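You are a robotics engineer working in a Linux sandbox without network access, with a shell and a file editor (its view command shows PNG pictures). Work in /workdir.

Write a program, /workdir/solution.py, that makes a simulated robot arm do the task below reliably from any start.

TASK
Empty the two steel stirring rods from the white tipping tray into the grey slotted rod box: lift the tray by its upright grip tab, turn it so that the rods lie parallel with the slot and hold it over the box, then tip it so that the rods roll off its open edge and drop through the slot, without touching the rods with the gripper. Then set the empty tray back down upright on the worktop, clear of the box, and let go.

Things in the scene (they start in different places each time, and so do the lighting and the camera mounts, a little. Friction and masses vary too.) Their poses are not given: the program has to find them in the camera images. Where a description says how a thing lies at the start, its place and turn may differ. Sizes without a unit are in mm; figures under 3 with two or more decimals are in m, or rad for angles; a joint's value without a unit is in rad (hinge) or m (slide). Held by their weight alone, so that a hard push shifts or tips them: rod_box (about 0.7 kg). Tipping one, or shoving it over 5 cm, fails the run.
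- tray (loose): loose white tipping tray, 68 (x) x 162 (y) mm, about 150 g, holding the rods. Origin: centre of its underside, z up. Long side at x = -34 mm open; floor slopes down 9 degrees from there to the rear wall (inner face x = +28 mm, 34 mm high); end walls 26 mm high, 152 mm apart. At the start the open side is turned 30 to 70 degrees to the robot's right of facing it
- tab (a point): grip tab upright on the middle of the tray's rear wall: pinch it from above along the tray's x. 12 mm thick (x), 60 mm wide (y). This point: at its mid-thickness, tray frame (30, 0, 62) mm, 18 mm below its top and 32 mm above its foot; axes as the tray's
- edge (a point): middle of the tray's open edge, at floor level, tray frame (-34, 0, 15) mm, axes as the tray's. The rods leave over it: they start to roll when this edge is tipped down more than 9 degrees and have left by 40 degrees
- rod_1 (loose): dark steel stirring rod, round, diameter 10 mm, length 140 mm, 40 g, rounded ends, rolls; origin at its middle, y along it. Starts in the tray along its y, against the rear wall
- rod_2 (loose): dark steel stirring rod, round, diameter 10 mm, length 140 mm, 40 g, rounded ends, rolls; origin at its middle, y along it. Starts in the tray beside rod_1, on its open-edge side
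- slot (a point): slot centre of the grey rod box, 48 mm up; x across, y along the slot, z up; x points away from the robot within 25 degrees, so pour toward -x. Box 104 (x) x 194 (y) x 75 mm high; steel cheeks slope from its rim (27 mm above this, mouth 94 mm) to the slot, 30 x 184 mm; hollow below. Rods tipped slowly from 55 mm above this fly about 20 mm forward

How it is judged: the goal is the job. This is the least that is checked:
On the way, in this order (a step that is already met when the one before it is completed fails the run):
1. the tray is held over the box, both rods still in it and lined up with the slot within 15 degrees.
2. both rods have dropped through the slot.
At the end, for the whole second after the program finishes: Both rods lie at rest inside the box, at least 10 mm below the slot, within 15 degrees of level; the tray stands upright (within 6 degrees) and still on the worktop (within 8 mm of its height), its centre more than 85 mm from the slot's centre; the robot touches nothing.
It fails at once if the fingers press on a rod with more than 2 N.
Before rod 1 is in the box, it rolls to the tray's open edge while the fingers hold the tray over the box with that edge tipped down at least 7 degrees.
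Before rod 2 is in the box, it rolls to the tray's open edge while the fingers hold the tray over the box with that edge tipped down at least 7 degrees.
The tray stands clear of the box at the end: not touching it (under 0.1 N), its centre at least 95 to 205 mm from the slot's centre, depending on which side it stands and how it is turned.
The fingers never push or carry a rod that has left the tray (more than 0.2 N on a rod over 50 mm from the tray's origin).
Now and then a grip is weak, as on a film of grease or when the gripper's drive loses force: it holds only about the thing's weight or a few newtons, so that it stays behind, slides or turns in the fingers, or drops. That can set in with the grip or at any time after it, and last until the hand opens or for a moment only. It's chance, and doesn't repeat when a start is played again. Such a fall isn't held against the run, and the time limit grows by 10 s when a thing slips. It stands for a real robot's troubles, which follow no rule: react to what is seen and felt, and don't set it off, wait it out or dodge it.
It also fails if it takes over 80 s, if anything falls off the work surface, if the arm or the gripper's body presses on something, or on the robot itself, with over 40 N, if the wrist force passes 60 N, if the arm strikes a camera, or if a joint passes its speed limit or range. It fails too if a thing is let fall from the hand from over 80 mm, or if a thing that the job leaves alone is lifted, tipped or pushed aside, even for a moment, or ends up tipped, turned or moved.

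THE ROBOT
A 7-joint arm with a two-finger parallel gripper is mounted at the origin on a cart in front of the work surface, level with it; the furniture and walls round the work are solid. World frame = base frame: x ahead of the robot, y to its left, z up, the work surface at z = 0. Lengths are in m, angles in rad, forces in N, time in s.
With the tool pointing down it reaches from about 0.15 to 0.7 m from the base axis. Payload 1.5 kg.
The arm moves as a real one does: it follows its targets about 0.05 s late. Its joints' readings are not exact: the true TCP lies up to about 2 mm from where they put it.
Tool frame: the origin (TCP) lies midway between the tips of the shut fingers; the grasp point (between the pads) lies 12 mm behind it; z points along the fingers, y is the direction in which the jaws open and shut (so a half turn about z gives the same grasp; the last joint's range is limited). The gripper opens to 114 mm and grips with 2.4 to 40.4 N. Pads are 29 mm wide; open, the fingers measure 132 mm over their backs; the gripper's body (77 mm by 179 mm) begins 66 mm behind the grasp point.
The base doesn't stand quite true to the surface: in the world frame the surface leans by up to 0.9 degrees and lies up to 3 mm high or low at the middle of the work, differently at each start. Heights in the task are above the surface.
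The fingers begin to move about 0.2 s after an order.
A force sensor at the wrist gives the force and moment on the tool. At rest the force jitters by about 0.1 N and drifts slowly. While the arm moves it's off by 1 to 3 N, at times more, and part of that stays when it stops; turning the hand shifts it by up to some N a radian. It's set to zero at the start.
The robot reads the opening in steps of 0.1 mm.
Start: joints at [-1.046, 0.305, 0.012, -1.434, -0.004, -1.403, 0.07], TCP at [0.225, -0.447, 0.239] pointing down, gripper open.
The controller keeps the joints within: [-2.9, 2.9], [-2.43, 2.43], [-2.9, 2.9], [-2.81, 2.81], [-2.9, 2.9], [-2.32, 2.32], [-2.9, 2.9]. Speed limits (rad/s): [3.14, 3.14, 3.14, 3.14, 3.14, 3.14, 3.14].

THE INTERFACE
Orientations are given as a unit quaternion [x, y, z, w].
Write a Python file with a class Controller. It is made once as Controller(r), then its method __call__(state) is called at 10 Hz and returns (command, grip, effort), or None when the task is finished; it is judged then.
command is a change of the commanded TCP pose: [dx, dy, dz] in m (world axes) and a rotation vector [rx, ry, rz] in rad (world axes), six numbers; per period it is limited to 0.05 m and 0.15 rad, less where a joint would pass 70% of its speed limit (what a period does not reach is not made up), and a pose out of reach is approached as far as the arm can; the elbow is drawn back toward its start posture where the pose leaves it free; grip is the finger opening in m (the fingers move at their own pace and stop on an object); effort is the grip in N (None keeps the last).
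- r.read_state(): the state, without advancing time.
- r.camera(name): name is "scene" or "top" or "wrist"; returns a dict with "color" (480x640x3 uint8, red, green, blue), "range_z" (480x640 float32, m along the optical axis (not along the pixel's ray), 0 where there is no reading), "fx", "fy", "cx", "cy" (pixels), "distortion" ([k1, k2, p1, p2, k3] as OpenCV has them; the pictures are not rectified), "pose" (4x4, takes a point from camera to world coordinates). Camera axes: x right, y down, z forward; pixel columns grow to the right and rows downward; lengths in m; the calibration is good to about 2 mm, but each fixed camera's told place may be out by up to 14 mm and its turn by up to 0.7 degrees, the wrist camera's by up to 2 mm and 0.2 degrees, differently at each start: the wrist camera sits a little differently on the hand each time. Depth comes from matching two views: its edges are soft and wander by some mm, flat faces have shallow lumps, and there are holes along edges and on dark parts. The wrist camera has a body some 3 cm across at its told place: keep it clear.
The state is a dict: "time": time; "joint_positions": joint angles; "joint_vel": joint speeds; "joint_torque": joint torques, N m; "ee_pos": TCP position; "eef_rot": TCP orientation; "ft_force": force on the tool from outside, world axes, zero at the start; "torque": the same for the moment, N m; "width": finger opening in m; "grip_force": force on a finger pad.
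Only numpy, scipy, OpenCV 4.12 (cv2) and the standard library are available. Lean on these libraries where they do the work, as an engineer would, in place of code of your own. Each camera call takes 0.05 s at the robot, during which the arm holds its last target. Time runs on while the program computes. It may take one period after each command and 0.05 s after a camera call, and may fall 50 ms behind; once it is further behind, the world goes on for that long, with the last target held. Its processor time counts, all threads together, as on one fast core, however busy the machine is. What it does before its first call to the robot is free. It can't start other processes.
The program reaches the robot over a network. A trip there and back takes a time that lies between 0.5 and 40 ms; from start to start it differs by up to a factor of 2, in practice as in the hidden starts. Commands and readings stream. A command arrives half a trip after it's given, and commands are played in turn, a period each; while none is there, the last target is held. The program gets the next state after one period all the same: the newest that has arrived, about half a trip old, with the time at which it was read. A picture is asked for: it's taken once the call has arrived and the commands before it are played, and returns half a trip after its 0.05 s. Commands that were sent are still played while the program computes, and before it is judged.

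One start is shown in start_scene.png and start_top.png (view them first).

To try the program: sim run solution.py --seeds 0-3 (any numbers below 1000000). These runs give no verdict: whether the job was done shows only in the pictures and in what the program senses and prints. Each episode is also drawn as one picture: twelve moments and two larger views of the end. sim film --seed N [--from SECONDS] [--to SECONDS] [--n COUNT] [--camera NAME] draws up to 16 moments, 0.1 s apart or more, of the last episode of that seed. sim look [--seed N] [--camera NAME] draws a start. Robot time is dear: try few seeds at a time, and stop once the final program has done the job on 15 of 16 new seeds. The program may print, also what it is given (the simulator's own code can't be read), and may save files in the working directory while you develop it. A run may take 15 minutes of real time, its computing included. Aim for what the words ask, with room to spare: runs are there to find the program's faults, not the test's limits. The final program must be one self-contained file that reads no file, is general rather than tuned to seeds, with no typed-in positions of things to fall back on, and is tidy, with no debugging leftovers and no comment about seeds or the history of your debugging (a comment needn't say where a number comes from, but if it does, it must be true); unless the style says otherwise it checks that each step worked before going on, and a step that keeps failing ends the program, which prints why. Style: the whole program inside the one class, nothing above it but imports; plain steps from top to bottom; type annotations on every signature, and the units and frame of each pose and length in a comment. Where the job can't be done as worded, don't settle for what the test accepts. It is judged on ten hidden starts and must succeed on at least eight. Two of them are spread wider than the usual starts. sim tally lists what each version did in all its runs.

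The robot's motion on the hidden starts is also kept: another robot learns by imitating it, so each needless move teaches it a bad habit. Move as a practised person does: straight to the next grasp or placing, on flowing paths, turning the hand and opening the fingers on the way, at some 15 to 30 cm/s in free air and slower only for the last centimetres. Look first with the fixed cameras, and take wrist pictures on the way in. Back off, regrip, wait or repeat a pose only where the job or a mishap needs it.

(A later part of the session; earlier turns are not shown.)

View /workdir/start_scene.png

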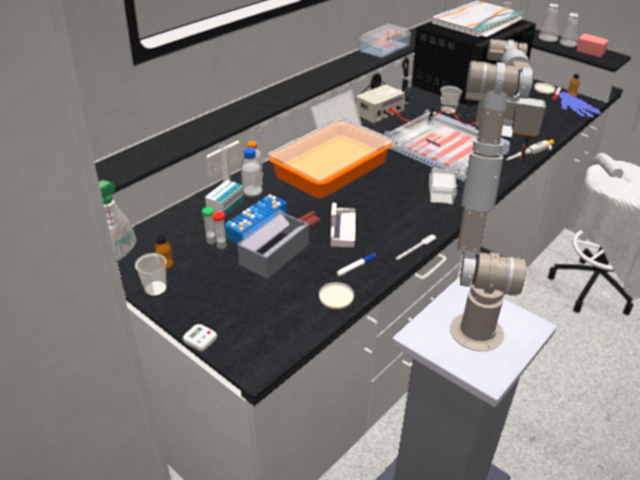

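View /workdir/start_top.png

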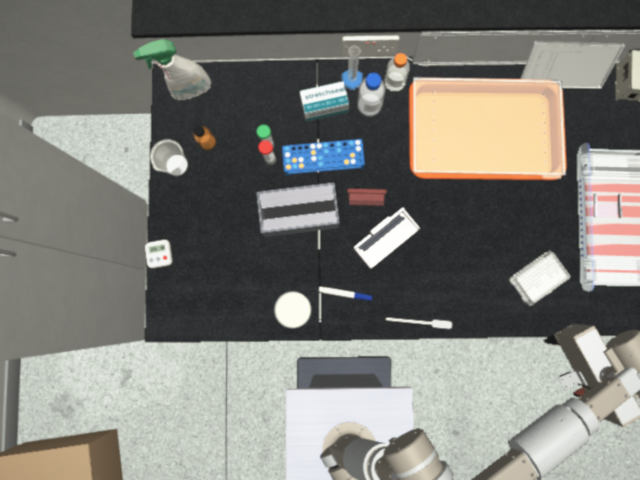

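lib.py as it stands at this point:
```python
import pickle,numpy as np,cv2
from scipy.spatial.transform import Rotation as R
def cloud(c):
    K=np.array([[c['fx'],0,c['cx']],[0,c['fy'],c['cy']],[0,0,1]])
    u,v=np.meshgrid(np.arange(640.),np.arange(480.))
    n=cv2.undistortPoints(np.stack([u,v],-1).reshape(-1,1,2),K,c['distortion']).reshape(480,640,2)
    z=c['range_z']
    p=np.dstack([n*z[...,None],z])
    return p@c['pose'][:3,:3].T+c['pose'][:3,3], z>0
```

View /workdir/pics/film_10_0.png

```bash
cd /workdir; sed -i "s/int(abs(s._shots\[0\]\[2\]\['fx'\])\*1e4%1e6)/int(abs(s._shots[0][2]['pose'][0,3])*1e6)/" wrap.txt; cat > show.py <<'E'
from lib import *
import sys
np.set_printoptions(suppress=True,precision=2,linewidth=220)
log,shots=pickle.load(open(sys.argv[1],'rb'))
for st,T,out,cpu in log:
    e=(R.from_quat(st['eef_rot'])*R.from_matrix(T[:3,:3]).inv()).as_rotvec(degrees=True)
    print('%.2f'%st['time'],(st['ee_pos']*1e3).round(0),((st['ee_pos']-T[:3,3])*1e3).round(1),e.round(1),'F',st['ft_force'].round(1),(st['torque']*1e3).round(0),'w %.1f g %.1f'%(st['width']*1e3,st['grip_force']),st['joint_positions'] if len(sys.argv)>2 else '','%.2f'%cpu if cpu>.03 else '')
ims=[c['color'][...,::-1] for n,t,c,s in shots]
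while len(ims)%3: ims.append(ims[0]*0)
cv2.imwrite('a.png',np.vstack([np.hstack(ims[i:i+3]) for i in range(0,len(ims),3)]))
E
python3 show.py data/r_381024.pkl j
```

View /workdir/a.png

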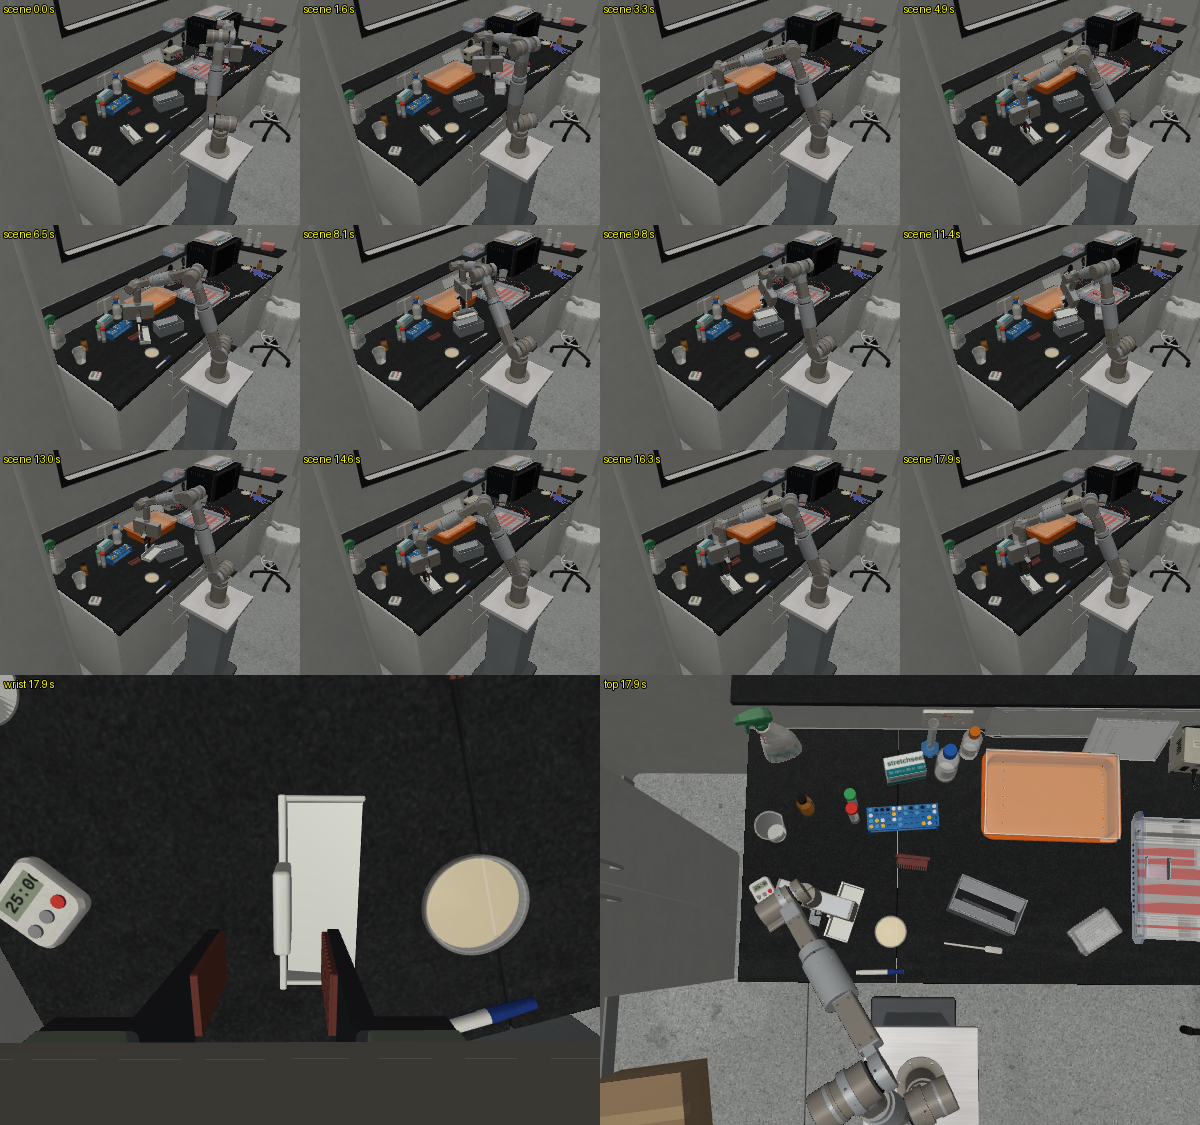

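```text
0.00 [ 228. -444.  234.] [-1.3 -3.5 -0. ] [ 0.  0. -0.] F [0. 0. 0.] [-4. -3. -6.] w 114.2 g 0.0 [-1.04  0.31  0.01 -1.44  0.   -1.4   0.07] 0.23
0.40 [ 228. -444.  234.] [ -4.9 -12.7  -0.2] [ 0.  -0.  -0.1] F [ 0.1 -0.7 -0.4] [-52. -44.   9.] w 114.2 g 0.0 [-1.04  0.31  0.01 -1.44  0.   -1.4   0.07] 
0.50 [ 226. -440.  235.] [-12.9 -24.8   0.4] [-0.1  0.2 -0.7] F [-1.3 -0.9 -0.3] [-67. 109.  11.] w 114.2 g 0.0 [-1.04  0.3   0.01 -1.45 -0.   -1.4   0.08] 
0.60 [ 229. -428.  236.] [-18.3 -36.    1.8] [-0.3  0.2 -1.3] F [-1.3 -1.2 -0.3] [-87.  30. -12.] w 108.1 g 0.0 [-1.02  0.28  0.01 -1.48 -0.   -1.39  0.1 ] 
0.70 [ 238. -408.  237.] [-19.8 -43.8   2.3] [-0.3  0.1 -1.7] F [-1.3 -0.7 -0.4] [-47.  46.  11.] w 97.4 g 0.0 [-0.99  0.24  0.02 -1.52 -0.   -1.38  0.13] 
0.80 [ 249. -382.  237.] [-19.1 -46.    2.5] [-0.3  0.  -2. ] F [-0.6 -0.2 -1.3] [-38.  13.  -3.] w 86.2 g 0.0 [-0.94  0.21  0.03 -1.57 -0.   -1.37  0.17] 
0.90 [ 260. -354.  238.] [-19.1 -45.2   2.9] [-0.2  0.1 -2.5] F [-0.9 -0.7 -0.8] [  9.  -1. -11.] w 74.9 g 0.0 [-0.9   0.17  0.04 -1.61 -0.   -1.37  0.22] 
1.00 [ 271. -325.  238.] [-18.3 -44.4   3.1] [-0.2  0.1 -2.7] F [ 0.   0.3 -1.3] [ 14.  27. -10.] w 63.5 g 0.0 [-0.85  0.13  0.06 -1.66 -0.01 -1.36  0.26] 
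1.10 [ 282. -296.  238.] [-17.7 -44.    3.3] [-0.2  0.  -3. ] F [-0.1 -0.2 -0.8] [-6. 11. -7.] w 53.0 g 0.0 [-0.8   0.09  0.08 -1.7  -0.01 -1.35  0.3 ] 
1.20 [ 292. -269.  239.] [-18.1 -44.2   3.4] [-0.3  0.1 -3.3] F [ 0.8  1.1 -0.9] [26. 12. -5.] w 50.4 g 0.0 [-0.75  0.06  0.1  -1.73 -0.01 -1.35  0.34] 
1.30 [ 302. -241.  239.] [-18.4 -44.3   3.5] [-0.3  0.1 -3.6] F [-1.7 -0.2 -0.8] [13.  3. -5.] w 50.1 g 0.0 [-0.7   0.04  0.12 -1.76 -0.   -1.35  0.38] 
1.40 [ 313. -213.  239.] [-18.6 -44.3   3.6] [-0.3  0.1 -3.9] F [-0.3  1.6 -1. ] [32. -0. -1.] w 50.0 g 0.0 [-0.66  0.01  0.15 -1.78 -0.   -1.35  0.42] 
1.50 [ 323. -185.  239.] [-18.8 -44.3   3.6] [-0.3  0.1 -4.1] F [ 0.2  1.2 -0.5] [10.  7. -5.] w 50.0 g 0.0 [-0.61 -0.    0.18 -1.8   0.   -1.35  0.46] 
1.60 [ 333. -157.  239.] [-18.9 -44.3   3.6] [-0.3  0.1 -4.2] F [-0.1  1.1 -0. ] [28.  3.  2.] w 50.0 g 0.0 [-0.56 -0.02  0.21 -1.81  0.   -1.35  0.5 ] 
1.70 [ 344. -129.  239.] [-19.1 -44.3   3.7] [-0.3  0.  -4.3] F [-0.3  0.2 -0.6] [6. 9. 3.] w 50.0 g 0.0 [-0.5  -0.02  0.24 -1.82  0.   -1.35  0.54] 
1.80 [ 354. -101.  239.] [-19.2 -44.4   3.6] [-0.4  0.  -4.4] F [-1.1  0.6 -1. ] [-12.   3.  -3.] w 50.0 g 0.0 [-0.45 -0.03  0.27 -1.82  0.   -1.35  0.58] 
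1.90 [363. -72. 239.] [-20.7 -43.8   3.3] [-0.3  0.  -4.4] F [ 0.2 -0.2 -0.6] [15.  9. -6.] w 50.0 g 0.0 [-0.4  -0.03  0.3  -1.82  0.01 -1.35  0.61] 
2.00 [371. -44. 239.] [-23.4 -43.8   3. ] [-0.4  0.3 -4.4] F [-0.6 -0.  -0.5] [ 24.  33. -15.] w 50.0 g 0.0 [-0.35 -0.02  0.32 -1.81  0.   -1.35  0.65] 
2.10 [383. -16. 239.] [-21.7 -44.    3.2] [-0.4 -0.1 -4.3] F [-0.6  0.2  0.5] [30. 22.  0.] w 50.0 g 0.0 [-0.3  -0.    0.35 -1.8  -0.   -1.35  0.69] 
2.20 [393.  11. 239.] [-22.1 -44.2   3.2] [-0.4 -0.  -4.2] F [-1.8 -0.4 -0.3] [34. 25. 14.] w 50.0 g 0.0 [-0.25  0.02  0.38 -1.78 -0.01 -1.35  0.73] 
2.30 [403.  39. 240.] [-22.4 -44.5   3.3] [-0.4 -0.  -4. ] F [-0.4  1.2  0.4] [32.  7. -9.] w 50.0 g 0.0 [-0.19  0.04  0.4  -1.75 -0.02 -1.35  0.76] 
2.40 [414.  67. 240.] [-22.2 -44.7   3.3] [-0.4 -0.1 -3.8] F [-0.3 -0.2 -1.5] [22. 18.  4.] w 50.0 g 0.0 [-0.14  0.07  0.43 -1.72 -0.04 -1.36  0.8 ] 
2.50 [425.  95. 240.] [-21.8 -45.1   3.4] [-0.4 -0.2 -3.6] F [-0.9  0.  -1.1] [30. -4.  2.] w 50.0 g 0.0 [-0.09  0.11  0.44 -1.68 -0.05 -1.36  0.84] 
2.60 [435. 121. 240.] [-21.9 -47.    3.4] [-0.5 -0.1 -3.5] F [-0.9 -1.2 -0.8] [13. 23. -5.] w 50.0 g 0.0 [-0.04  0.15  0.46 -1.64 -0.07 -1.37  0.87] 
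2.70 [446. 147. 240.] [-21.4 -48.2   4. ] [-0.5 -0.1 -3.3] F [-0.5  0.8 -1.5] [ 9. 10. 24.] w 50.0 g 0.0 [ 0.01  0.19  0.47 -1.59 -0.09 -1.39  0.91] 
2.80 [457. 175. 240.] [-20.3 -46.4  11.2] [-0.5 -0.2 -2.9] F [ 0.5 -0.  -1.9] [ 4. 19.  5.] w 50.0 g 0.0 [ 0.06  0.23  0.48 -1.54 -0.12 -1.4   0.94] 
2.90 [468. 203. 237.] [-16.5 -36.3  24.8] [-0.4 -0.3 -2.2] F [ 0.4 -0.7  0.5] [ 18. -17.  -4.] w 50.0 g 0.0 [ 0.11  0.28  0.49 -1.49 -0.14 -1.41  0.97] 
3.00 [475. 229. 226.] [-12.6 -18.8  33.8] [-0.3 -0.3 -1.4] F [-1.2 -1.1  0.7] [ 73. -11.   4.] w 50.0 g 0.0 [ 0.16  0.33  0.5  -1.46 -0.16 -1.4   1.  ] 
3.10 [479. 246. 209.] [-8.8 -4.3 34.7] [-0.1 -0.3 -0.7] F [0.1 2.7 0. ] [152.  36.   5.] w 50.0 g 0.0 [ 0.19  0.36  0.49 -1.46 -0.17 -1.36  1.01] 
3.20 [483. 250. 190.] [-5.4 -0.7 31.2] [-0.1 -0.4 -0.7] F [-1.2  0.1 -0.8] [90. 43. 11.] w 50.0 g 0.0 [ 0.21  0.38  0.47 -1.47 -0.18 -1.32  1.01] 
3.30 [485. 249. 173.] [-3.5 -2.1 25.8] [-0.3 -0.4 -0.9] F [-0.1 -0.5 -1. ] [ 4. 15. -1.] w 50.0 g 0.0 [ 0.23  0.4   0.44 -1.5  -0.18 -1.28  1.02] 
3.40 [485. 248. 159.] [ 1.2 -3.2 26.6] [-0.3 -0.4 -1. ] F [-1.1 -0.3 -0.3] [32. 16.  6.] w 50.0 g 0.0 [ 0.24  0.41  0.42 -1.52 -0.18 -1.25  1.01] 
3.57 [484. 248. 147.] [ 4.8 -3.  33.4] [-0.3 -0.6 -0.9] F [-0.2 -1.2  0.6] [20. 10.  4.] w 50.0 g 0.0 [ 0.25  0.42  0.41 -1.54 -0.18 -1.21  1.01] 
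3.67 [479. 248. 130.] [ 2.8 -3.6 35.1] [-0.4 -0.4 -1. ] F [-0.9 -0.2 -0.4] [26.  6.  3.] w 50.0 g 0.0 [ 0.27  0.42  0.39 -1.58 -0.18 -1.17  1.01] 
3.77 [474. 248. 111.] [-1.4 -3.3 31. ] [-0.5 -0.2 -0.9] F [-0.6 -0.7 -0.2] [ -7.  36. -17.] w 50.0 g 0.0 [ 0.29  0.44  0.37 -1.61 -0.18 -1.13  1.01] 
3.87 [471. 251.  94.] [-3.6 -1.3 25.6] [-0.4 -0.2 -0.7] F [-0.   0.6 -1. ] [32. 38. -0.] w 50.0 g 0.0 [ 0.3   0.45  0.35 -1.64 -0.18 -1.08  1.01] 
3.97 [471. 250.  80.] [-3.9 -1.7 20.2] [-0.4 -0.2 -0.6] F [-0.7 -0.1 -1. ] [11. 18. 13.] w 50.0 g 0.0 [ 0.32  0.47  0.33 -1.66 -0.18 -1.05  1.01] 
4.07 [471. 250.  69.] [-3.8 -1.7 14.7] [-0.4 -0.3 -0.4] F [-0.6 -0.3  0.1] [31. 11.  7.] w 50.0 g 0.0 [ 0.33  0.48  0.32 -1.67 -0.18 -1.02  1.  ] 
4.17 [472. 250.  62.] [-2.9 -1.8  9.2] [-0.4 -0.4 -0.4] F [-0.5 -0.5 -0.7] [21.  5.  8.] w 50.0 g 0.0 [ 0.34  0.49  0.31 -1.67 -0.18 -1.    1.  ] 
4.27 [472. 250.  58.] [-2.7 -1.9  5.3] [-0.3 -0.4 -0.3] F [-0.3 -0.3 -0.6] [-1. 31.  2.] w 50.0 g 0.0 [ 0.34  0.5   0.29 -1.68 -0.17 -0.99  1.  ] 
4.37 [472. 249.  57.] [-3.2 -2.4  4.1] [-0.4 -0.3 -0.3] F [-0.9  0.1 -1. ] [15. 35. 12.] w 50.0 g 0.0 [ 0.35  0.5   0.28 -1.68 -0.17 -0.99  0.99] 
4.47 [471. 249.  56.] [-4.1 -3.   3.5] [-0.4 -0.2 -0.3] F [-0.4  0.3 -0.8] [35. 16. -8.] w 50.0 g 0.0 [ 0.36  0.5   0.27 -1.68 -0.16 -0.99  0.99] 
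4.57 [470. 248.  56.] [-4.7 -3.4  3.1] [-0.5 -0.1 -0.3] F [-0.5  0.  -0.6] [10. 14. -0.] w 43.9 g 0.0 [ 0.37  0.5   0.26 -1.68 -0.16 -0.99  0.98] 
4.67 [471. 249.  56.] [-4.  -3.   3.4] [-0.4 -0.2 -0.3] F [-0.5 -0.2 -0.8] [17. 29. -2.] w 33.1 g 0.0 [ 0.37  0.5   0.25 -1.67 -0.15 -0.99  0.98] 
4.77 [471. 249.  57.] [-3.6 -2.6  3.8] [-0.4 -0.2 -0.3] F [-0.6 -0.2 -0.5] [21. 14. 12.] w 21.9 g 0.0 [ 0.38  0.5   0.24 -1.67 -0.15 -0.99  0.97] 
4.87 [471. 251.  57.] [-3.4 -1.3  4. ] [-0.3 -0.3  0.2] F [ 0.1 -1.  -2. ] [  35. -112.   -6.] w 11.9 g 29.9 [ 0.39  0.5   0.24 -1.67 -0.14 -0.99  0.96] 
4.97 [471. 251.  57.] [-3.8 -0.7  4. ] [-0.3 -0.2  0.1] F [-0.5  0.1 -1. ] [-14. -57.  12.] w 11.9 g 29.9 [ 0.39  0.5   0.23 -1.67 -0.14 -0.99  0.96] 
5.07 [471. 251.  57.] [-3.8 -0.6  4. ] [-0.3 -0.2 -0. ] F [-0.2  0.4 -2.5] [127. -16.  10.] w 11.9 g 22.5 [ 0.4   0.5   0.22 -1.66 -0.13 -0.99  0.96] 
5.17 [471. 251.  57.] [-3.7 -1.   4. ] [-0.3 -0.2 -0.1] F [-0.9  0.1 -1. ] [177.   5.  11.] w 12.0 g 4.9 [ 0.41  0.5   0.21 -1.66 -0.13 -0.99  0.95] 
5.27 [471. 250.  57.] [-3.4 -1.4  1.3] [-0.3 -0.3 -0.2] F [-0.5  0.2 -0.7] [211.  10.  21.] w 12.0 g 4.7 [ 0.41  0.5   0.2  -1.66 -0.12 -0.99  0.95] 
5.43 [472. 250.  58.] [-2.9 -1.9 -6.5] [-0.3 -0.3 -0.2] F [-0.4  0.4 -1.1] [191. -12.  27.] w 12.0 g 4.7 [ 0.42  0.5   0.19 -1.66 -0.12 -0.99  0.95] 
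5.53 [471. 249.  60.] [ -4.   -2.8 -17.9] [-0.5  0.  -0.3] F [ 0.  -0.1 -2.9] [ 76. -37.  -5.] w 11.9 g 30.0 [ 0.42  0.5   0.19 -1.65 -0.12 -1.    0.94] 
5.63 [469. 247.  70.] [ -6.4  -2.6 -27.6] [-0.8  0.4 -0.4] F [-1.6  0.5 -3.5] [65. 51.  2.] w 11.9 g 30.0 [ 0.42  0.49  0.18 -1.64 -0.11 -1.03  0.94] 
5.73 [470. 248.  87.] [ -7.    6.3 -32.7] [-0.6  0.3  0. ] F [ 0.  -0.3 -2.3] [82. 56.  2.] w 11.9 g 30.0 [ 0.42  0.47  0.18 -1.62 -0.1  -1.07  0.93] 
5.83 [471. 245. 108.] [ -9.2  21.4 -27.7] [-0.4  0.1  1.7] F [-0.4  0.5 -3.2] [226.  84.   9.] w 11.9 g 30.0 [ 0.42  0.45  0.17 -1.59 -0.09 -1.11  0.92] 
5.93 [474. 235. 129.] [-10.8  33.2 -14.5] [-0.3 -0.1  3.7] F [ 1.   2.1 -1. ] [269.  -8.  -8.] w 11.9 g 30.0 [ 0.41  0.42  0.16 -1.57 -0.08 -1.16  0.9 ] 
6.03 [479. 214. 142.] [-11.1  36.4  -2.4] [-0.4 -0.1  5.3] F [-0.1  0.9 -1.7] [163.   3.   5.] w 11.9 g 30.0 [ 0.39  0.4   0.14 -1.56 -0.07 -1.18  0.89] 
6.13 [484. 189. 147.] [-11.   34.8   3.8] [-0.5  0.   6.7] F [-1.5 -0.2 -2.3] [43. 27. 15.] w 11.9 g 30.0 [ 0.36  0.39  0.12 -1.56 -0.06 -1.19  0.89] 
6.23 [490. 165. 149.] [-9.6 34.1  5.6] [-0.5 -0.1  7.7] F [-1.6 -0.6 -2.2] [49.  8.  8.] w 11.9 g 30.0 [ 0.33  0.39  0.09 -1.57 -0.04 -1.19  0.91] 
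6.33 [496. 141. 148.] [-8.2 34.6  5.4] [-0.4 -0.4  8.7] F [-1.  -0.5 -1.7] [ 98. -85.   1.] w 11.9 g 30.0 [ 0.31  0.39  0.06 -1.57 -0.03 -1.18  0.95] 
6.43 [500. 117. 148.] [-9.  34.1  6.3] [-0.4 -0.3  9.5] F [-1.2  0.1 -3.6] [47. -5.  1.] w 11.9 g 30.0 [ 0.28  0.39  0.02 -1.57 -0.02 -1.18  0.99] 
6.53 [504.  93. 148.] [-10.4  33.6   6.8] [-0.4 -0.3 10.1] F [-2.  -1.  -2.5] [78. 16. -7.] w 11.9 g 30.0 [ 0.26  0.39 -0.01 -1.57 -0.01 -1.18  1.04] 
6.63 [507.  69. 148.] [-12.4  33.3   6.7] [-0.5  0.1 10.4] F [-0.6  0.  -2.9] [ 68.  21. -15.] w 11.9 g 30.0 [ 0.23  0.4  -0.04 -1.56  0.01 -1.18  1.1 ] 
6.73 [511.  46. 147.] [-12.6  33.4   6.8] [-0.4  0.1 10.5] F [-0.7 -0.5 -2.4] [ 46.  -5. -27.] w 11.9 g 30.0 [ 0.21  0.41 -0.07 -1.55  0.02 -1.19  1.16] 
6.83 [517.  22. 147.] [-11.7  33.7   6.8] [-0.4  0.  10.3] F [ 0.8 -0.7 -2.1] [ 41. -22.   7.] w 11.9 g 30.0 [ 0.18  0.42 -0.09 -1.54  0.03 -1.19  1.23] 
6.93 [523.  -1. 146.] [-10.6  33.9   6.9] [-0.4 -0.1  9.9] F [ 0.1  0.4 -1.6] [ 27. -62.  -1.] w 11.9 g 30.0 [ 0.15  0.43 -0.12 -1.52  0.05 -1.19  1.3 ] 
7.03 [527. -25. 146.] [-11.1  34.    6.9] [-0.4 -0.   9.4] F [ 0.8 -0.9 -2.1] [34. -8. -2.] w 11.9 g 30.0 [ 0.12  0.45 -0.14 -1.5   0.06 -1.2   1.37] 
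7.13 [532. -49. 145.] [-10.8  34.    6.9] [-0.4 -0.   8.7] F [-0.6  0.6 -1.3] [ 62. -38.  18.] w 11.9 g 30.0 [ 0.09  0.47 -0.17 -1.47  0.07 -1.21  1.43] 
7.23 [537. -72. 145.] [-10.9  34.1   6.9] [-0.3  0.1  7.9] F [-0.   1.8 -3.2] [ 48. -26.  -2.] w 11.9 g 30.0 [ 0.05  0.49 -0.18 -1.44  0.09 -1.21  1.49] 
7.33 [542. -96. 144.] [-10.8  33.7   6.9] [-0.3  0.1  6.7] F [ 0.9 -0.5 -2.8] [ 48. -23.  -2.] w 11.9 g 30.0 [ 0.02  0.51 -0.2  -1.41  0.1  -1.23  1.54] 
7.43 [ 547. -119.  144.] [-10.2  30.7   6.9] [-0.3  0.1  5. ] F [-0.2  1.  -2.6] [  8. -38.   2.] w 11.9 g 30.0 [-0.02  0.54 -0.21 -1.38  0.1  -1.24  1.58] 
7.53 [ 551. -142.  143.] [-9.4 25.9  6.7] [-0.3  0.1  3.2] F [ 0.5  0.5 -3. ] [-22. -58.   3.] w 11.9 g 30.0 [-0.06  0.56 -0.21 -1.35  0.11 -1.25  1.61] 
7.63 [ 555. -163.  143.] [-9.1 20.1  6.7] [-0.3  0.1  1.6] F [-0.  -0.1 -3.3] [  4. -49.   7.] w 11.9 g 30.0 [-0.1   0.58 -0.21 -1.32  0.11 -1.26  1.63] 
7.73 [ 557. -182.  143.] [-9.2 13.3  6.9] [-0.4  0.1  0.3] F [ 0.   0.6 -2.7] [ 29. -74.  -7.] w 11.9 g 30.0 [-0.13  0.59 -0.21 -1.29  0.11 -1.27  1.64] 
7.83 [ 560. -196.  143.] [-8.6  9.   6.7] [-0.4  0.2 -0.4] F [ 0.4 -0.1 -2.6] [-84.  -5.  23.] w 11.9 g 30.0 [-0.16  0.61 -0.2  -1.26  0.11 -1.28  1.64] 
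7.93 [ 563. -205.  142.] [-6.8  6.6  5.9] [-0.3  0.2 -0.6] F [ 0.3  0.7 -2.3] [-41. -49.   7.] w 11.9 g 30.0 [-0.18  0.62 -0.19 -1.24  0.11 -1.29  1.64] 
8.03 [ 565. -212.  141.] [-5.3  3.   5.2] [-0.3  0.3 -0.6] F [ 0.4 -0.8 -3.1] [-56. -65.   9.] w 11.9 g 30.0 [-0.2   0.63 -0.18 -1.22  0.1  -1.3   1.63] 
8.13 [ 567. -217.  140.] [-4.2  0.3  4.6] [-0.3  0.4 -0.6] F [ 0.2 -0.8 -2.9] [-56. -66. -10.] w 11.9 g 30.0 [-0.22  0.64 -0.16 -1.21  0.09 -1.3   1.63] 
8.23 [ 567. -219.  140.] [-2.8 -1.8  3.2] [ 0.2  1.3 -0.5] F [ 0.3 -0.3 -2.5] [-22. -56. -22.] w 11.9 g 30.0 [-0.22  0.64 -0.15 -1.21  0.09 -1.3   1.63] 0.04
8.52 [ 569. -219.  139.] [-0.3 -2.   0.1] [ 0.8  2.9 -0.2] F [-0.1  0.1 -3. ] [ -9. -12. -21.] w 11.9 g 30.0 [-0.23  0.64 -0.15 -1.21  0.08 -1.3   1.63] 
8.62 [ 569. -218.  139.] [ 1.5 -2.  -2.6] [ 1.3  3.8 -0.1] F [ 0.6 -1.1 -3.5] [ 12. -15.  -3.] w 11.9 g 30.0 [-0.22  0.62 -0.15 -1.25  0.08 -1.26  1.63] 
8.72 [ 566. -216.  141.] [-0.1 -0.6 -3.1] [ 1.6  4.5 -0.1] F [-0.  -0.2 -2.3] [74. 92. -9.] w 11.9 g 30.0 [-0.21  0.59 -0.15 -1.3   0.08 -1.21  1.64] 
8.82 [ 565. -215.  144.] [ 0.1  0.2 -1.6] [ 1.2  3.5 -0.1] F [ 0.4  0.3 -3.4] [88. 87.  3.] w 11.9 g 30.0 [-0.2   0.55 -0.15 -1.35  0.07 -1.15  1.64] 
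8.92 [ 563. -214.  147.] [-0.7  0.4 -0.4] [ 1.   3.  -0.1] F [-0.2  0.  -2.1] [ 89. 145. -11.] w 11.9 g 30.0 [-0.2   0.52 -0.15 -1.39  0.07 -1.1   1.64] 
9.02 [ 562. -214.  148.] [-0.6  0.3 -0.6] [ 1.   3.  -0.1] F [ 0.  -0.2 -2.6] [ 93. 173. -15.] w 11.9 g 30.0 [-0.19  0.5  -0.15 -1.42  0.06 -1.06  1.65] 
9.12 [ 561. -213.  150.] [-0.6  0.2 -0.7] [ 1.   3.  -0.1] F [ 0.1 -0.5 -2.5] [ 97. 188.  -2.] w 11.9 g 30.0 [-0.19  0.48 -0.16 -1.46  0.06 -1.02  1.65] 
9.22 [ 560. -213.  151.] [-0.6  0.2 -0.6] [ 1.   3.  -0.1] F [ 0.1 -0.7 -3.1] [128. 197.  -9.] w 11.9 g 30.0 [-0.18  0.46 -0.16 -1.49  0.05 -0.98  1.66] 
9.32 [ 559. -212.  152.] [-0.6  0.1 -0.6] [ 1.1  3.  -0.1] F [ 0.5 -0.1 -2.9] [135. 225.  20.] w 11.9 g 30.0 [-0.18  0.44 -0.16 -1.52  0.04 -0.95  1.66] 
9.42 [ 558. -212.  154.] [-0.6  0.1 -0.5] [ 1.1  3.1 -0.1] F [ 0.4 -0.3 -2.4] [131. 248. -10.] w 11.9 g 30.0 [-0.17  0.43 -0.16 -1.55  0.04 -0.91  1.67] 
9.52 [ 557. -211.  155.] [-0.6  0.  -0.4] [ 1.1  3.1 -0.1] F [ 0.2 -0.1 -3. ] [138. 259.  11.] w 11.9 g 30.0 [-0.16  0.41 -0.16 -1.58  0.03 -0.87  1.67] 
9.62 [ 555. -211.  157.] [-0.6 -0.1 -0.3] [ 1.1  3.1 -0.1] F [ 1.1 -0.2 -2. ] [159. 288.   4.] w 11.9 g 30.0 [-0.16  0.39 -0.17 -1.61  0.03 -0.83  1.68] 
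9.72 [ 554. -210.  158.] [-0.4 -0.3  0.2] [ 1.   3.  -0.2] F [ 0.  -0.3 -2.3] [153. 282. -14.] w 11.9 g 30.0 [-0.15  0.37 -0.17 -1.64  0.02 -0.79  1.69] 
9.82 [ 553. -210.  160.] [-0.4 -0.3  0.3] [ 1.1  3.  -0.2] F [ 0.6 -0.1 -2.1] [158. 325.   0.] w 11.9 g 30.0 [-0.14  0.35 -0.17 -1.67  0.01 -0.75  1.7 ] 
9.92 [ 552. -209.  161.] [-0.4 -0.4  0.3] [ 1.1  3.  -0.2] F [ 0.3  0.1 -2.1] [180. 328.   2.] w 11.9 g 30.0 [-0.13  0.34 -0.18 -1.7   0.   -0.71  1.7 ] 
10.02 [ 550. -209.  162.] [-0.4 -0.4  0.4] [ 1.   3.  -0.2] F [ 0.   0.3 -2.5] [198. 383.  -6.] w 11.9 g 30.0 [-0.12  0.32 -0.18 -1.73 -0.01 -0.67  1.71] 
10.12 [ 549. -208.  163.] [-0.5 -0.5  0.4] [ 1.   3.1 -0.1] F [ 0.9 -0.1 -2.3] [196. 402.   4.] w 11.9 g 30.0 [-0.11  0.31 -0.19 -1.76 -0.02 -0.63  1.72] 
10.22 [ 547. -208.  164.] [ 0.  -0.8  0.1] [1.1 3.6 0. ] F [-0.2  0.  -1.9] [224. 420.  -4.] w 11.9 g 30.0 [-0.1   0.29 -0.2  -1.79 -0.03 -0.59  1.73] 
10.32 [ 546. -207.  165.] [ 0.5 -1.1  0.1] [1.1 3.8 0.2] F [ 0.4 -0.7 -1.7] [206. 423.   1.] w 11.9 g 30.0 [-0.09  0.28 -0.21 -1.82 -0.04 -0.55  1.75] 
10.42 [ 544. -206.  167.] [ 0.3 -1.2  0. ] [1.1 3.9 0.1] F [ 0.3  0.1 -1.5] [223. 473.  -8.] w 11.9 g 30.0 [-0.07  0.26 -0.22 -1.86 -0.06 -0.49  1.77] 
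10.52 [ 542. -206.  168.] [ 0.3 -1.4  0.2] [1.1 3.9 0.1] F [ 0.4 -0.5 -1.7] [245. 489.   4.] w 11.9 g 30.0 [-0.05  0.25 -0.24 -1.9  -0.09 -0.44  1.8 ] 
10.62 [ 540. -205.  169.] [ 0.3 -1.6  0.3] [1.1 3.9 0.1] F [ 0.7 -0.7 -1.8] [268. 523.  -2.] w 11.9 g 30.0 [-0.02  0.23 -0.26 -1.94 -0.12 -0.38  1.83] 
10.72 [ 538. -204.  170.] [-0.7 -1.4  0.9] [0.6 3.  0. ] F [ 0.4 -0.5 -0.8] [258. 554. -22.] w 11.9 g 30.0 [ 0.02  0.22 -0.3  -1.97 -0.15 -0.32  1.87] 
10.82 [ 536. -203.  171.] [-2.8 -0.5  1.3] [0.  1.7 0. ] F [-0.1 -0.7 -2. ] [315. 625. -10.] w 11.9 g 30.0 [ 0.05  0.22 -0.33 -2.   -0.18 -0.28  1.9 ] 
10.92 [ 535. -203.  171.] [-2.9 -0.2  2. ] [-0.1  1.  -0.1] F [ 0.5 -0.1 -2.2] [305. 632.  18.] w 11.9 g 30.0 [ 0.07  0.22 -0.34 -2.01 -0.19 -0.26  1.92] 
11.07 [ 536. -204.  173.] [-7.1  0.8  5.7] [-1.9 -3.4 -0.2] F [ 0.2 -0.1 -2.2] [299. 599.  12.] w 11.9 g 30.0 [ 0.07  0.22 -0.34 -2.01 -0.19 -0.25  1.92] 
11.18 [ 533. -205.  169.] [-14.3   1.6   4.6] [-2.8 -5.2 -0.5] F [-2.8  0.4 -3.8] [329. 861. -51.] w 11.9 g 30.0 [ 0.02  0.22 -0.3  -1.99 -0.16 -0.31  1.88] 
11.28 [ 539. -209.  170.] [-12.4  -0.4   8.9] [-3.1 -5.8 -0.5] F [ 0.2 -0.6 -0.5] [185. 430.  -5.] w 11.9 g 30.0 [-0.07  0.24 -0.22 -1.91 -0.1  -0.43  1.81] 
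11.38 [ 543. -211.  168.] [-11.9  -0.5  10.2] [-3.1 -5.9 -0.5] F [ 0.3 -0.8 -1.7] [222. 457. -17.] w 11.9 g 30.0 [-0.12  0.27 -0.18 -1.82 -0.06 -0.56  1.77] 
11.47 [ 548. -212.  165.] [-10.9   0.2  11. ] [-3.1 -5.9 -0.4] F [ 0.6 -0.4 -3.4] [188. 366.  16.] w 11.9 g 30.0 [-0.16  0.31 -0.14 -1.74 -0.03 -0.68  1.73] 
11.57 [ 552. -213.  161.] [-10.1   0.3  11.7] [-3.1 -5.9 -0.3] F [ 0.5 -0.3 -1.6] [139. 299.  -5.] w 11.9 g 30.0 [-0.19  0.35 -0.12 -1.65 -0.02 -0.79  1.71] 
11.68 [ 556. -215.  157.] [-9.4 -0.  12.3] [-3.2 -6.  -0.3] F [ 0.3 -0.9 -1.1] [106. 239. -19.] w 11.9 g 30.0 [-0.22  0.41 -0.1  -1.56 -0.   -0.9   1.7 ] 
11.78 [ 560. -217.  153.] [-8.5 -0.3 12.8] [-3.2 -6.  -0.2] F [ 0.2 -0.8 -1.3] [ 89. 151.  15.] w 11.9 g 30.0 [-0.25  0.46 -0.07 -1.47  0.   -1.02  1.69] 
11.88 [ 563. -218.  149.] [-7.7 -0.6 13.3] [-3.3 -6.  -0.2] F [-0.3 -1.  -2. ] [ 27.  75. -13.] w 11.9 g 30.0 [-0.27  0.52 -0.05 -1.38  0.   -1.13  1.68] 
11.97 [ 566. -219.  144.] [ -2.8 -10.1   8.4] [-1.4 -2.  -0.3] F [ 0.7 -0.8 -2. ] [21. 18.  3.] w 11.9 g 30.0 [-0.29  0.58 -0.03 -1.29  0.   -1.24  1.68] 
12.07 [ 569. -221.  139.] [  2.8 -27.6   3. ] [-0.7 -0.3 -1.4] F [ 3.9 -2.8 -5.5] [-333. -430.   -8.] w 11.9 g 30.0 [-0.3   0.61 -0.02 -1.25 -0.   -1.28  1.69] 
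12.18 [ 564. -212.  140.] [  2.4 -40.3   3. ] [-0.6  0.2 -3. ] F [ 0.6 -1.1 -3.2] [-42. -49. -14.] w 11.9 g 30.0 [-0.29  0.6  -0.02 -1.26 -0.   -1.28  1.71] 
12.28 [ 562. -189.  139.] [  5.9 -40.7   2.3] [-0.2  0.2 -4.4] F [ 0.1  1.4 -2.4] [ 81. -26. -94.] w 11.9 g 30.0 [-0.26  0.58 -0.01 -1.3  -0.   -1.27  1.72] 
12.38 [ 559. -163.  140.] [  7.4 -39.1   2.4] [-0.3  0.1 -5. ] F [ 0.3 -0.  -3. ] [ -9. -65.   0.] w 11.9 g 30.0 [-0.22  0.55 -0.   -1.34 -0.   -1.25  1.72] 
12.47 [ 554. -137.  141.] [  7.6 -37.4   2.6] [-0.2  0.1 -6.6] F [-0.8  0.7 -1.3] [  3. -33. -30.] w 11.9 g 30.0 [-0.19  0.52  0.01 -1.38 -0.01 -1.24  1.72] 
12.57 [ 549. -114.  142.] [  7.3 -37.7   2.9] [-0.3  0.1 -7.7] F [ 0.3  1.3 -2.2] [ 28. -34.   3.] w 11.9 g 30.0 [-0.16  0.5   0.03 -1.42 -0.02 -1.23  1.7 ] 
12.68 [544. -89. 142.] [  7.4 -37.5   3. ] [-0.3  0.  -8.6] F [-0.3 -0.6 -2.3] [  6. -39.   3.] w 11.9 g 30.0 [-0.13  0.47  0.04 -1.46 -0.03 -1.21  1.67] 
12.78 [539. -65. 143.] [  7.3 -37.4   3. ] [-0.3  0.  -9.4] F [ 0.1  0.2 -2.8] [ 16. -31.  -1.] w 11.9 g 30.0 [-0.1   0.45  0.06 -1.49 -0.03 -1.21  1.63] 
12.88 [534. -41. 143.] [  7.2 -37.3   3.1] [ -0.3  -0.  -10. ] F [-0.4  0.3 -1.9] [ 10. -27.  -6.] w 11.9 g 30.0 [-0.07  0.43  0.08 -1.51 -0.04 -1.2   1.59] 
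12.97 [529. -17. 144.] [  7.1 -37.2   3.2] [ -0.3  -0.1 -10.4] F [ 1.1 -0.9 -1.1] [ 12. -20.  -7.] w 11.9 g 30.0 [-0.04  0.41  0.11 -1.54 -0.05 -1.19  1.54] 
13.07 [524.   7. 144.] [  7.  -37.2   3.2] [ -0.3  -0.1 -10.7] F [ 1.2  0.4 -1.9] [ 29. -33.  16.] w 11.9 g 30.0 [-0.01  0.4   0.13 -1.56 -0.06 -1.19  1.48] 
13.18 [519.  31. 145.] [  6.9 -37.1   3.3] [ -0.3  -0.2 -10.8] F [ 0.2  0.2 -1. ] [ 42. -25.   3.] w 11.9 g 30.0 [ 0.01  0.39  0.16 -1.58 -0.07 -1.18  1.43] 
13.28 [514.  55. 146.] [  6.8 -37.    3.3] [ -0.3  -0.2 -10.7] F [-0.8  1.1 -3.3] [ 24. -10. -16.] w 11.9 g 30.0 [ 0.04  0.38  0.18 -1.59 -0.08 -1.18  1.37] 
13.38 [509.  79. 146.] [  6.7 -36.9   3.4] [ -0.3  -0.3 -10.4] F [-0.2  1.1 -2.6] [ 38. -11.  -1.] w 11.9 g 30.0 [ 0.07  0.37  0.2  -1.6  -0.09 -1.18  1.31] 
13.47 [504. 103. 147.] [  6.6 -36.8   3.4] [ -0.2  -0.3 -10. ] F [-1.2  0.9 -1. ] [44. 29.  1.] w 11.9 g 30.0 [ 0.1   0.37  0.23 -1.6  -0.09 -1.18  1.25] 
13.57 [500. 127. 147.] [  6.9 -36.6   3.4] [-0.2 -0.4 -9.3] F [-0.1  0.2 -2.6] [ 70. -30.   0.] w 11.9 g 30.0 [ 0.13  0.36  0.25 -1.61 -0.1  -1.18  1.2 ] 
13.68 [494. 151. 147.] [  5.9 -36.8   3.3] [-0.2 -0.4 -8.5] F [ 0.4  0.3 -1.5] [55. -9.  8.] w 11.9 g 30.0 [ 0.17  0.36  0.27 -1.61 -0.11 -1.18  1.15] 
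13.78 [487. 174. 148.] [  3.8 -37.3   7.5] [-0.3 -0.4 -7.5] F [-0.7 -0.5 -0.6] [ 42.  11. -10.] w 11.9 g 30.0 [ 0.2   0.36  0.29 -1.6  -0.12 -1.19  1.11] 
13.88 [481. 197. 148.] [  2.4 -35.2  18.7] [-0.3 -0.4 -6.4] F [-1.3  0.2 -2. ] [36. -3.  9.] w 11.9 g 30.0 [ 0.24  0.37  0.3  -1.6  -0.13 -1.19  1.07] 
13.97 [477. 220. 142.] [  0.7 -24.8  30.2] [-0.3 -0.5 -4.9] F [-2.   0.2  1. ] [50. 22. 17.] w 11.9 g 30.0 [ 0.27  0.38  0.32 -1.59 -0.14 -1.18  1.05] 
14.07 [476. 241. 130.] [ 0.6 -9.1 35.6] [ 0.2 -0.9 -3.2] F [0.2 2.6 0.1] [255. -13.   8.] w 11.9 g 30.0 [ 0.3   0.4   0.32 -1.6  -0.14 -1.14  1.03] 
14.18 [473. 251. 113.] [-1.7 -0.5 32.9] [ 0.2 -0.8 -1.9] F [-1.5  1.7 -1.7] [148. 116.   8.] w 11.9 g 30.0 [ 0.32  0.43  0.32 -1.62 -0.15 -1.11  1.02] 
14.28 [473. 255.  96.] [-2.3  2.7 27.8] [ 0.2 -0.8 -1.1] F [-0.6 -0.2 -2.2] [83. 71. -5.] w 11.9 g 30.0 [ 0.34  0.45  0.31 -1.64 -0.16 -1.07  1.01] 
14.38 [473. 254.  82.] [-2.1  2.4 22.5] [ 0.1 -0.8 -0.6] F [-0.3 -0.7 -1.6] [65. 22. 16.] w 11.9 g 30.0 [ 0.35  0.47  0.3  -1.65 -0.16 -1.04  1.  ] 
14.47 [473. 252.  71.] [-2.2  0.5 16. ] [-0.1 -0.7 -0.4] F [-0.6  0.2 -2. ] [51. 16.  1.] w 11.9 g 30.0 [ 0.36  0.48  0.28 -1.66 -0.16 -1.01  0.99] 
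14.57 [473. 250.  63.] [-2.1 -1.9 10.4] [-0.3 -0.5 -0.4] F [-0.5 -0.2 -2.1] [14. 17. -5.] w 11.9 g 30.0 [ 0.36  0.49  0.27 -1.67 -0.16 -1.    0.98] 
14.68 [473. 248.  59.] [-1.5 -3.4  6.3] [-0.4 -0.5 -0.5] F [-0.2  0.2 -0.7] [107.  74.   3.] w 11.9 g 30.0 [ 0.37  0.5   0.26 -1.67 -0.16 -0.99  0.98] 
14.78 [473. 248.  59.] [-1.5 -3.8  6. ] [-0.3 -0.5 -0.8] F [0.3 0.2 5.6] [221. 254. -32.] w 11.9 g 30.0 [ 0.37  0.5   0.25 -1.67 -0.15 -0.99  0.98] 
14.88 [473. 248.  59.] [-1.5 -3.7  6. ] [-0.3 -0.5 -0.7] F [ 0.6 -0.1  5.8] [177. 233. -17.] w 11.9 g 30.0 [ 0.38  0.5   0.24 -1.67 -0.15 -0.99  0.97] 
14.97 [473. 248.  59.] [-1.5 -3.7  6. ] [-0.3 -0.5 -0.7] F [0.6 0.  5.8] [192. 250. -16.] w 11.9 g 30.0 [ 0.39  0.5   0.23 -1.67 -0.14 -0.99  0.97] 
15.07 [473. 248.  59.] [-1.5 -3.7  6. ] [-0.3 -0.5 -0.7] F [ 0.6 -0.   5.9] [188. 242. -15.] w 11.9 g 30.0 [ 0.39  0.5   0.22 -1.66 -0.14 -0.99  0.97] 
15.18 [471. 248.  57.] [-3.3 -4.1  4.2] [-0.5 -0.2 -0.5] F [-0.4 -0.1 -0.2] [-11.  -1. -11.] w 18.1 g 0.0 [ 0.4   0.5   0.22 -1.67 -0.13 -0.99  0.96] 
15.28 [470. 249.  56.] [-5.3 -2.9  3.1] [-0.5 -0.  -0.3] F [-0.3 -0.2 -0.8] [-12.  13.  11.] w 28.8 g 0.0 [ 0.41  0.5   0.21 -1.67 -0.13 -0.99  0.96] 
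15.38 [469. 251.  56.] [-5.9 -0.5  3.2] [-0.4 -0.  -0.1] F [-0.8  0.3 -0.3] [87. 82. 15.] w 40.0 g 0.0 [ 0.42  0.5   0.2  -1.66 -0.12 -0.99  0.95] 
15.47 [471. 251.  56.] [-3.7 -0.5  0.6] [-0.3 -0.3 -0.1] F [-0.   0.2 -0.5] [ 34. -44.   6.] w 48.5 g 0.0 [ 0.42  0.51  0.19 -1.66 -0.12 -0.99  0.95] 
15.57 [471. 251.  57.] [-3.5 -1.2 -7.4] [-0.3 -0.3 -0.2] F [-0.6 -0.4 -0.3] [22. 10. -1.] w 49.8 g 0.0 [ 0.42  0.51  0.18 -1.66 -0.12 -0.99  0.94] 
15.68 [470. 250.  60.] [ -4.4  -2.2 -19. ] [-0.5  0.  -0.3] F [ 0.2 -0.  -1.6] [32. 24.  3.] w 50.0 g 0.0 [ 0.43  0.5   0.18 -1.65 -0.11 -1.    0.94] 
15.78 [470. 249.  72.] [ -4.4  -2.8 -23.9] [-0.6  0.1 -0.3] F [-0.1  0.4 -0.9] [19. 25. -5.] w 50.0 g 0.0 [ 0.43  0.49  0.17 -1.63 -0.1  -1.03  0.93] 
15.88 [472. 250.  88.] [ -3.1  -2.2 -20.9] [-0.5 -0.1 -0.3] F [ 0.3  0.2 -0.9] [ 39. -21. -10.] w 50.0 g 0.0 [ 0.43  0.47  0.17 -1.61 -0.1  -1.07  0.93] 
15.97 [472. 250. 104.] [ -2.7  -2.  -15.6] [-0.4 -0.2 -0.3] F [-0.2  0.5 -0.7] [38. -3.  0.] w 50.0 g 0.0 [ 0.44  0.46  0.17 -1.59 -0.09 -1.1   0.92] 
16.07 [472. 250. 116.] [ -2.8  -2.1 -10.8] [-0.4 -0.2 -0.3] F [ 0.3 -0.1 -0.1] [ 40. -13.  -3.] w 50.0 g 0.0 [ 0.44  0.44  0.16 -1.57 -0.09 -1.13  0.92] 
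16.18 [472. 250. 126.] [-2.9 -2.2 -5.6] [-0.4 -0.2 -0.3] F [-0.5 -0.  -0.2] [ 9. 13.  5.] w 50.0 g 0.0 [ 0.44  0.43  0.16 -1.56 -0.08 -1.15  0.91] 
16.27 [472. 250. 132.] [-2.8 -2.2 -0.4] [-0.4 -0.3 -0.3] F [-0.1 -0.2 -0.5] [ 30.   8. -11.] w 50.0 g 0.0 [ 0.44  0.43  0.15 -1.55 -0.08 -1.17  0.91] 
16.38 [472. 250. 136.] [-2.9 -2.3  3.1] [-0.4 -0.3 -0.3] F [-0.7 -0.3 -0.4] [26. -2. -2.] w 50.0 g 0.0 [ 0.45  0.43  0.15 -1.54 -0.08 -1.18  0.91]
```

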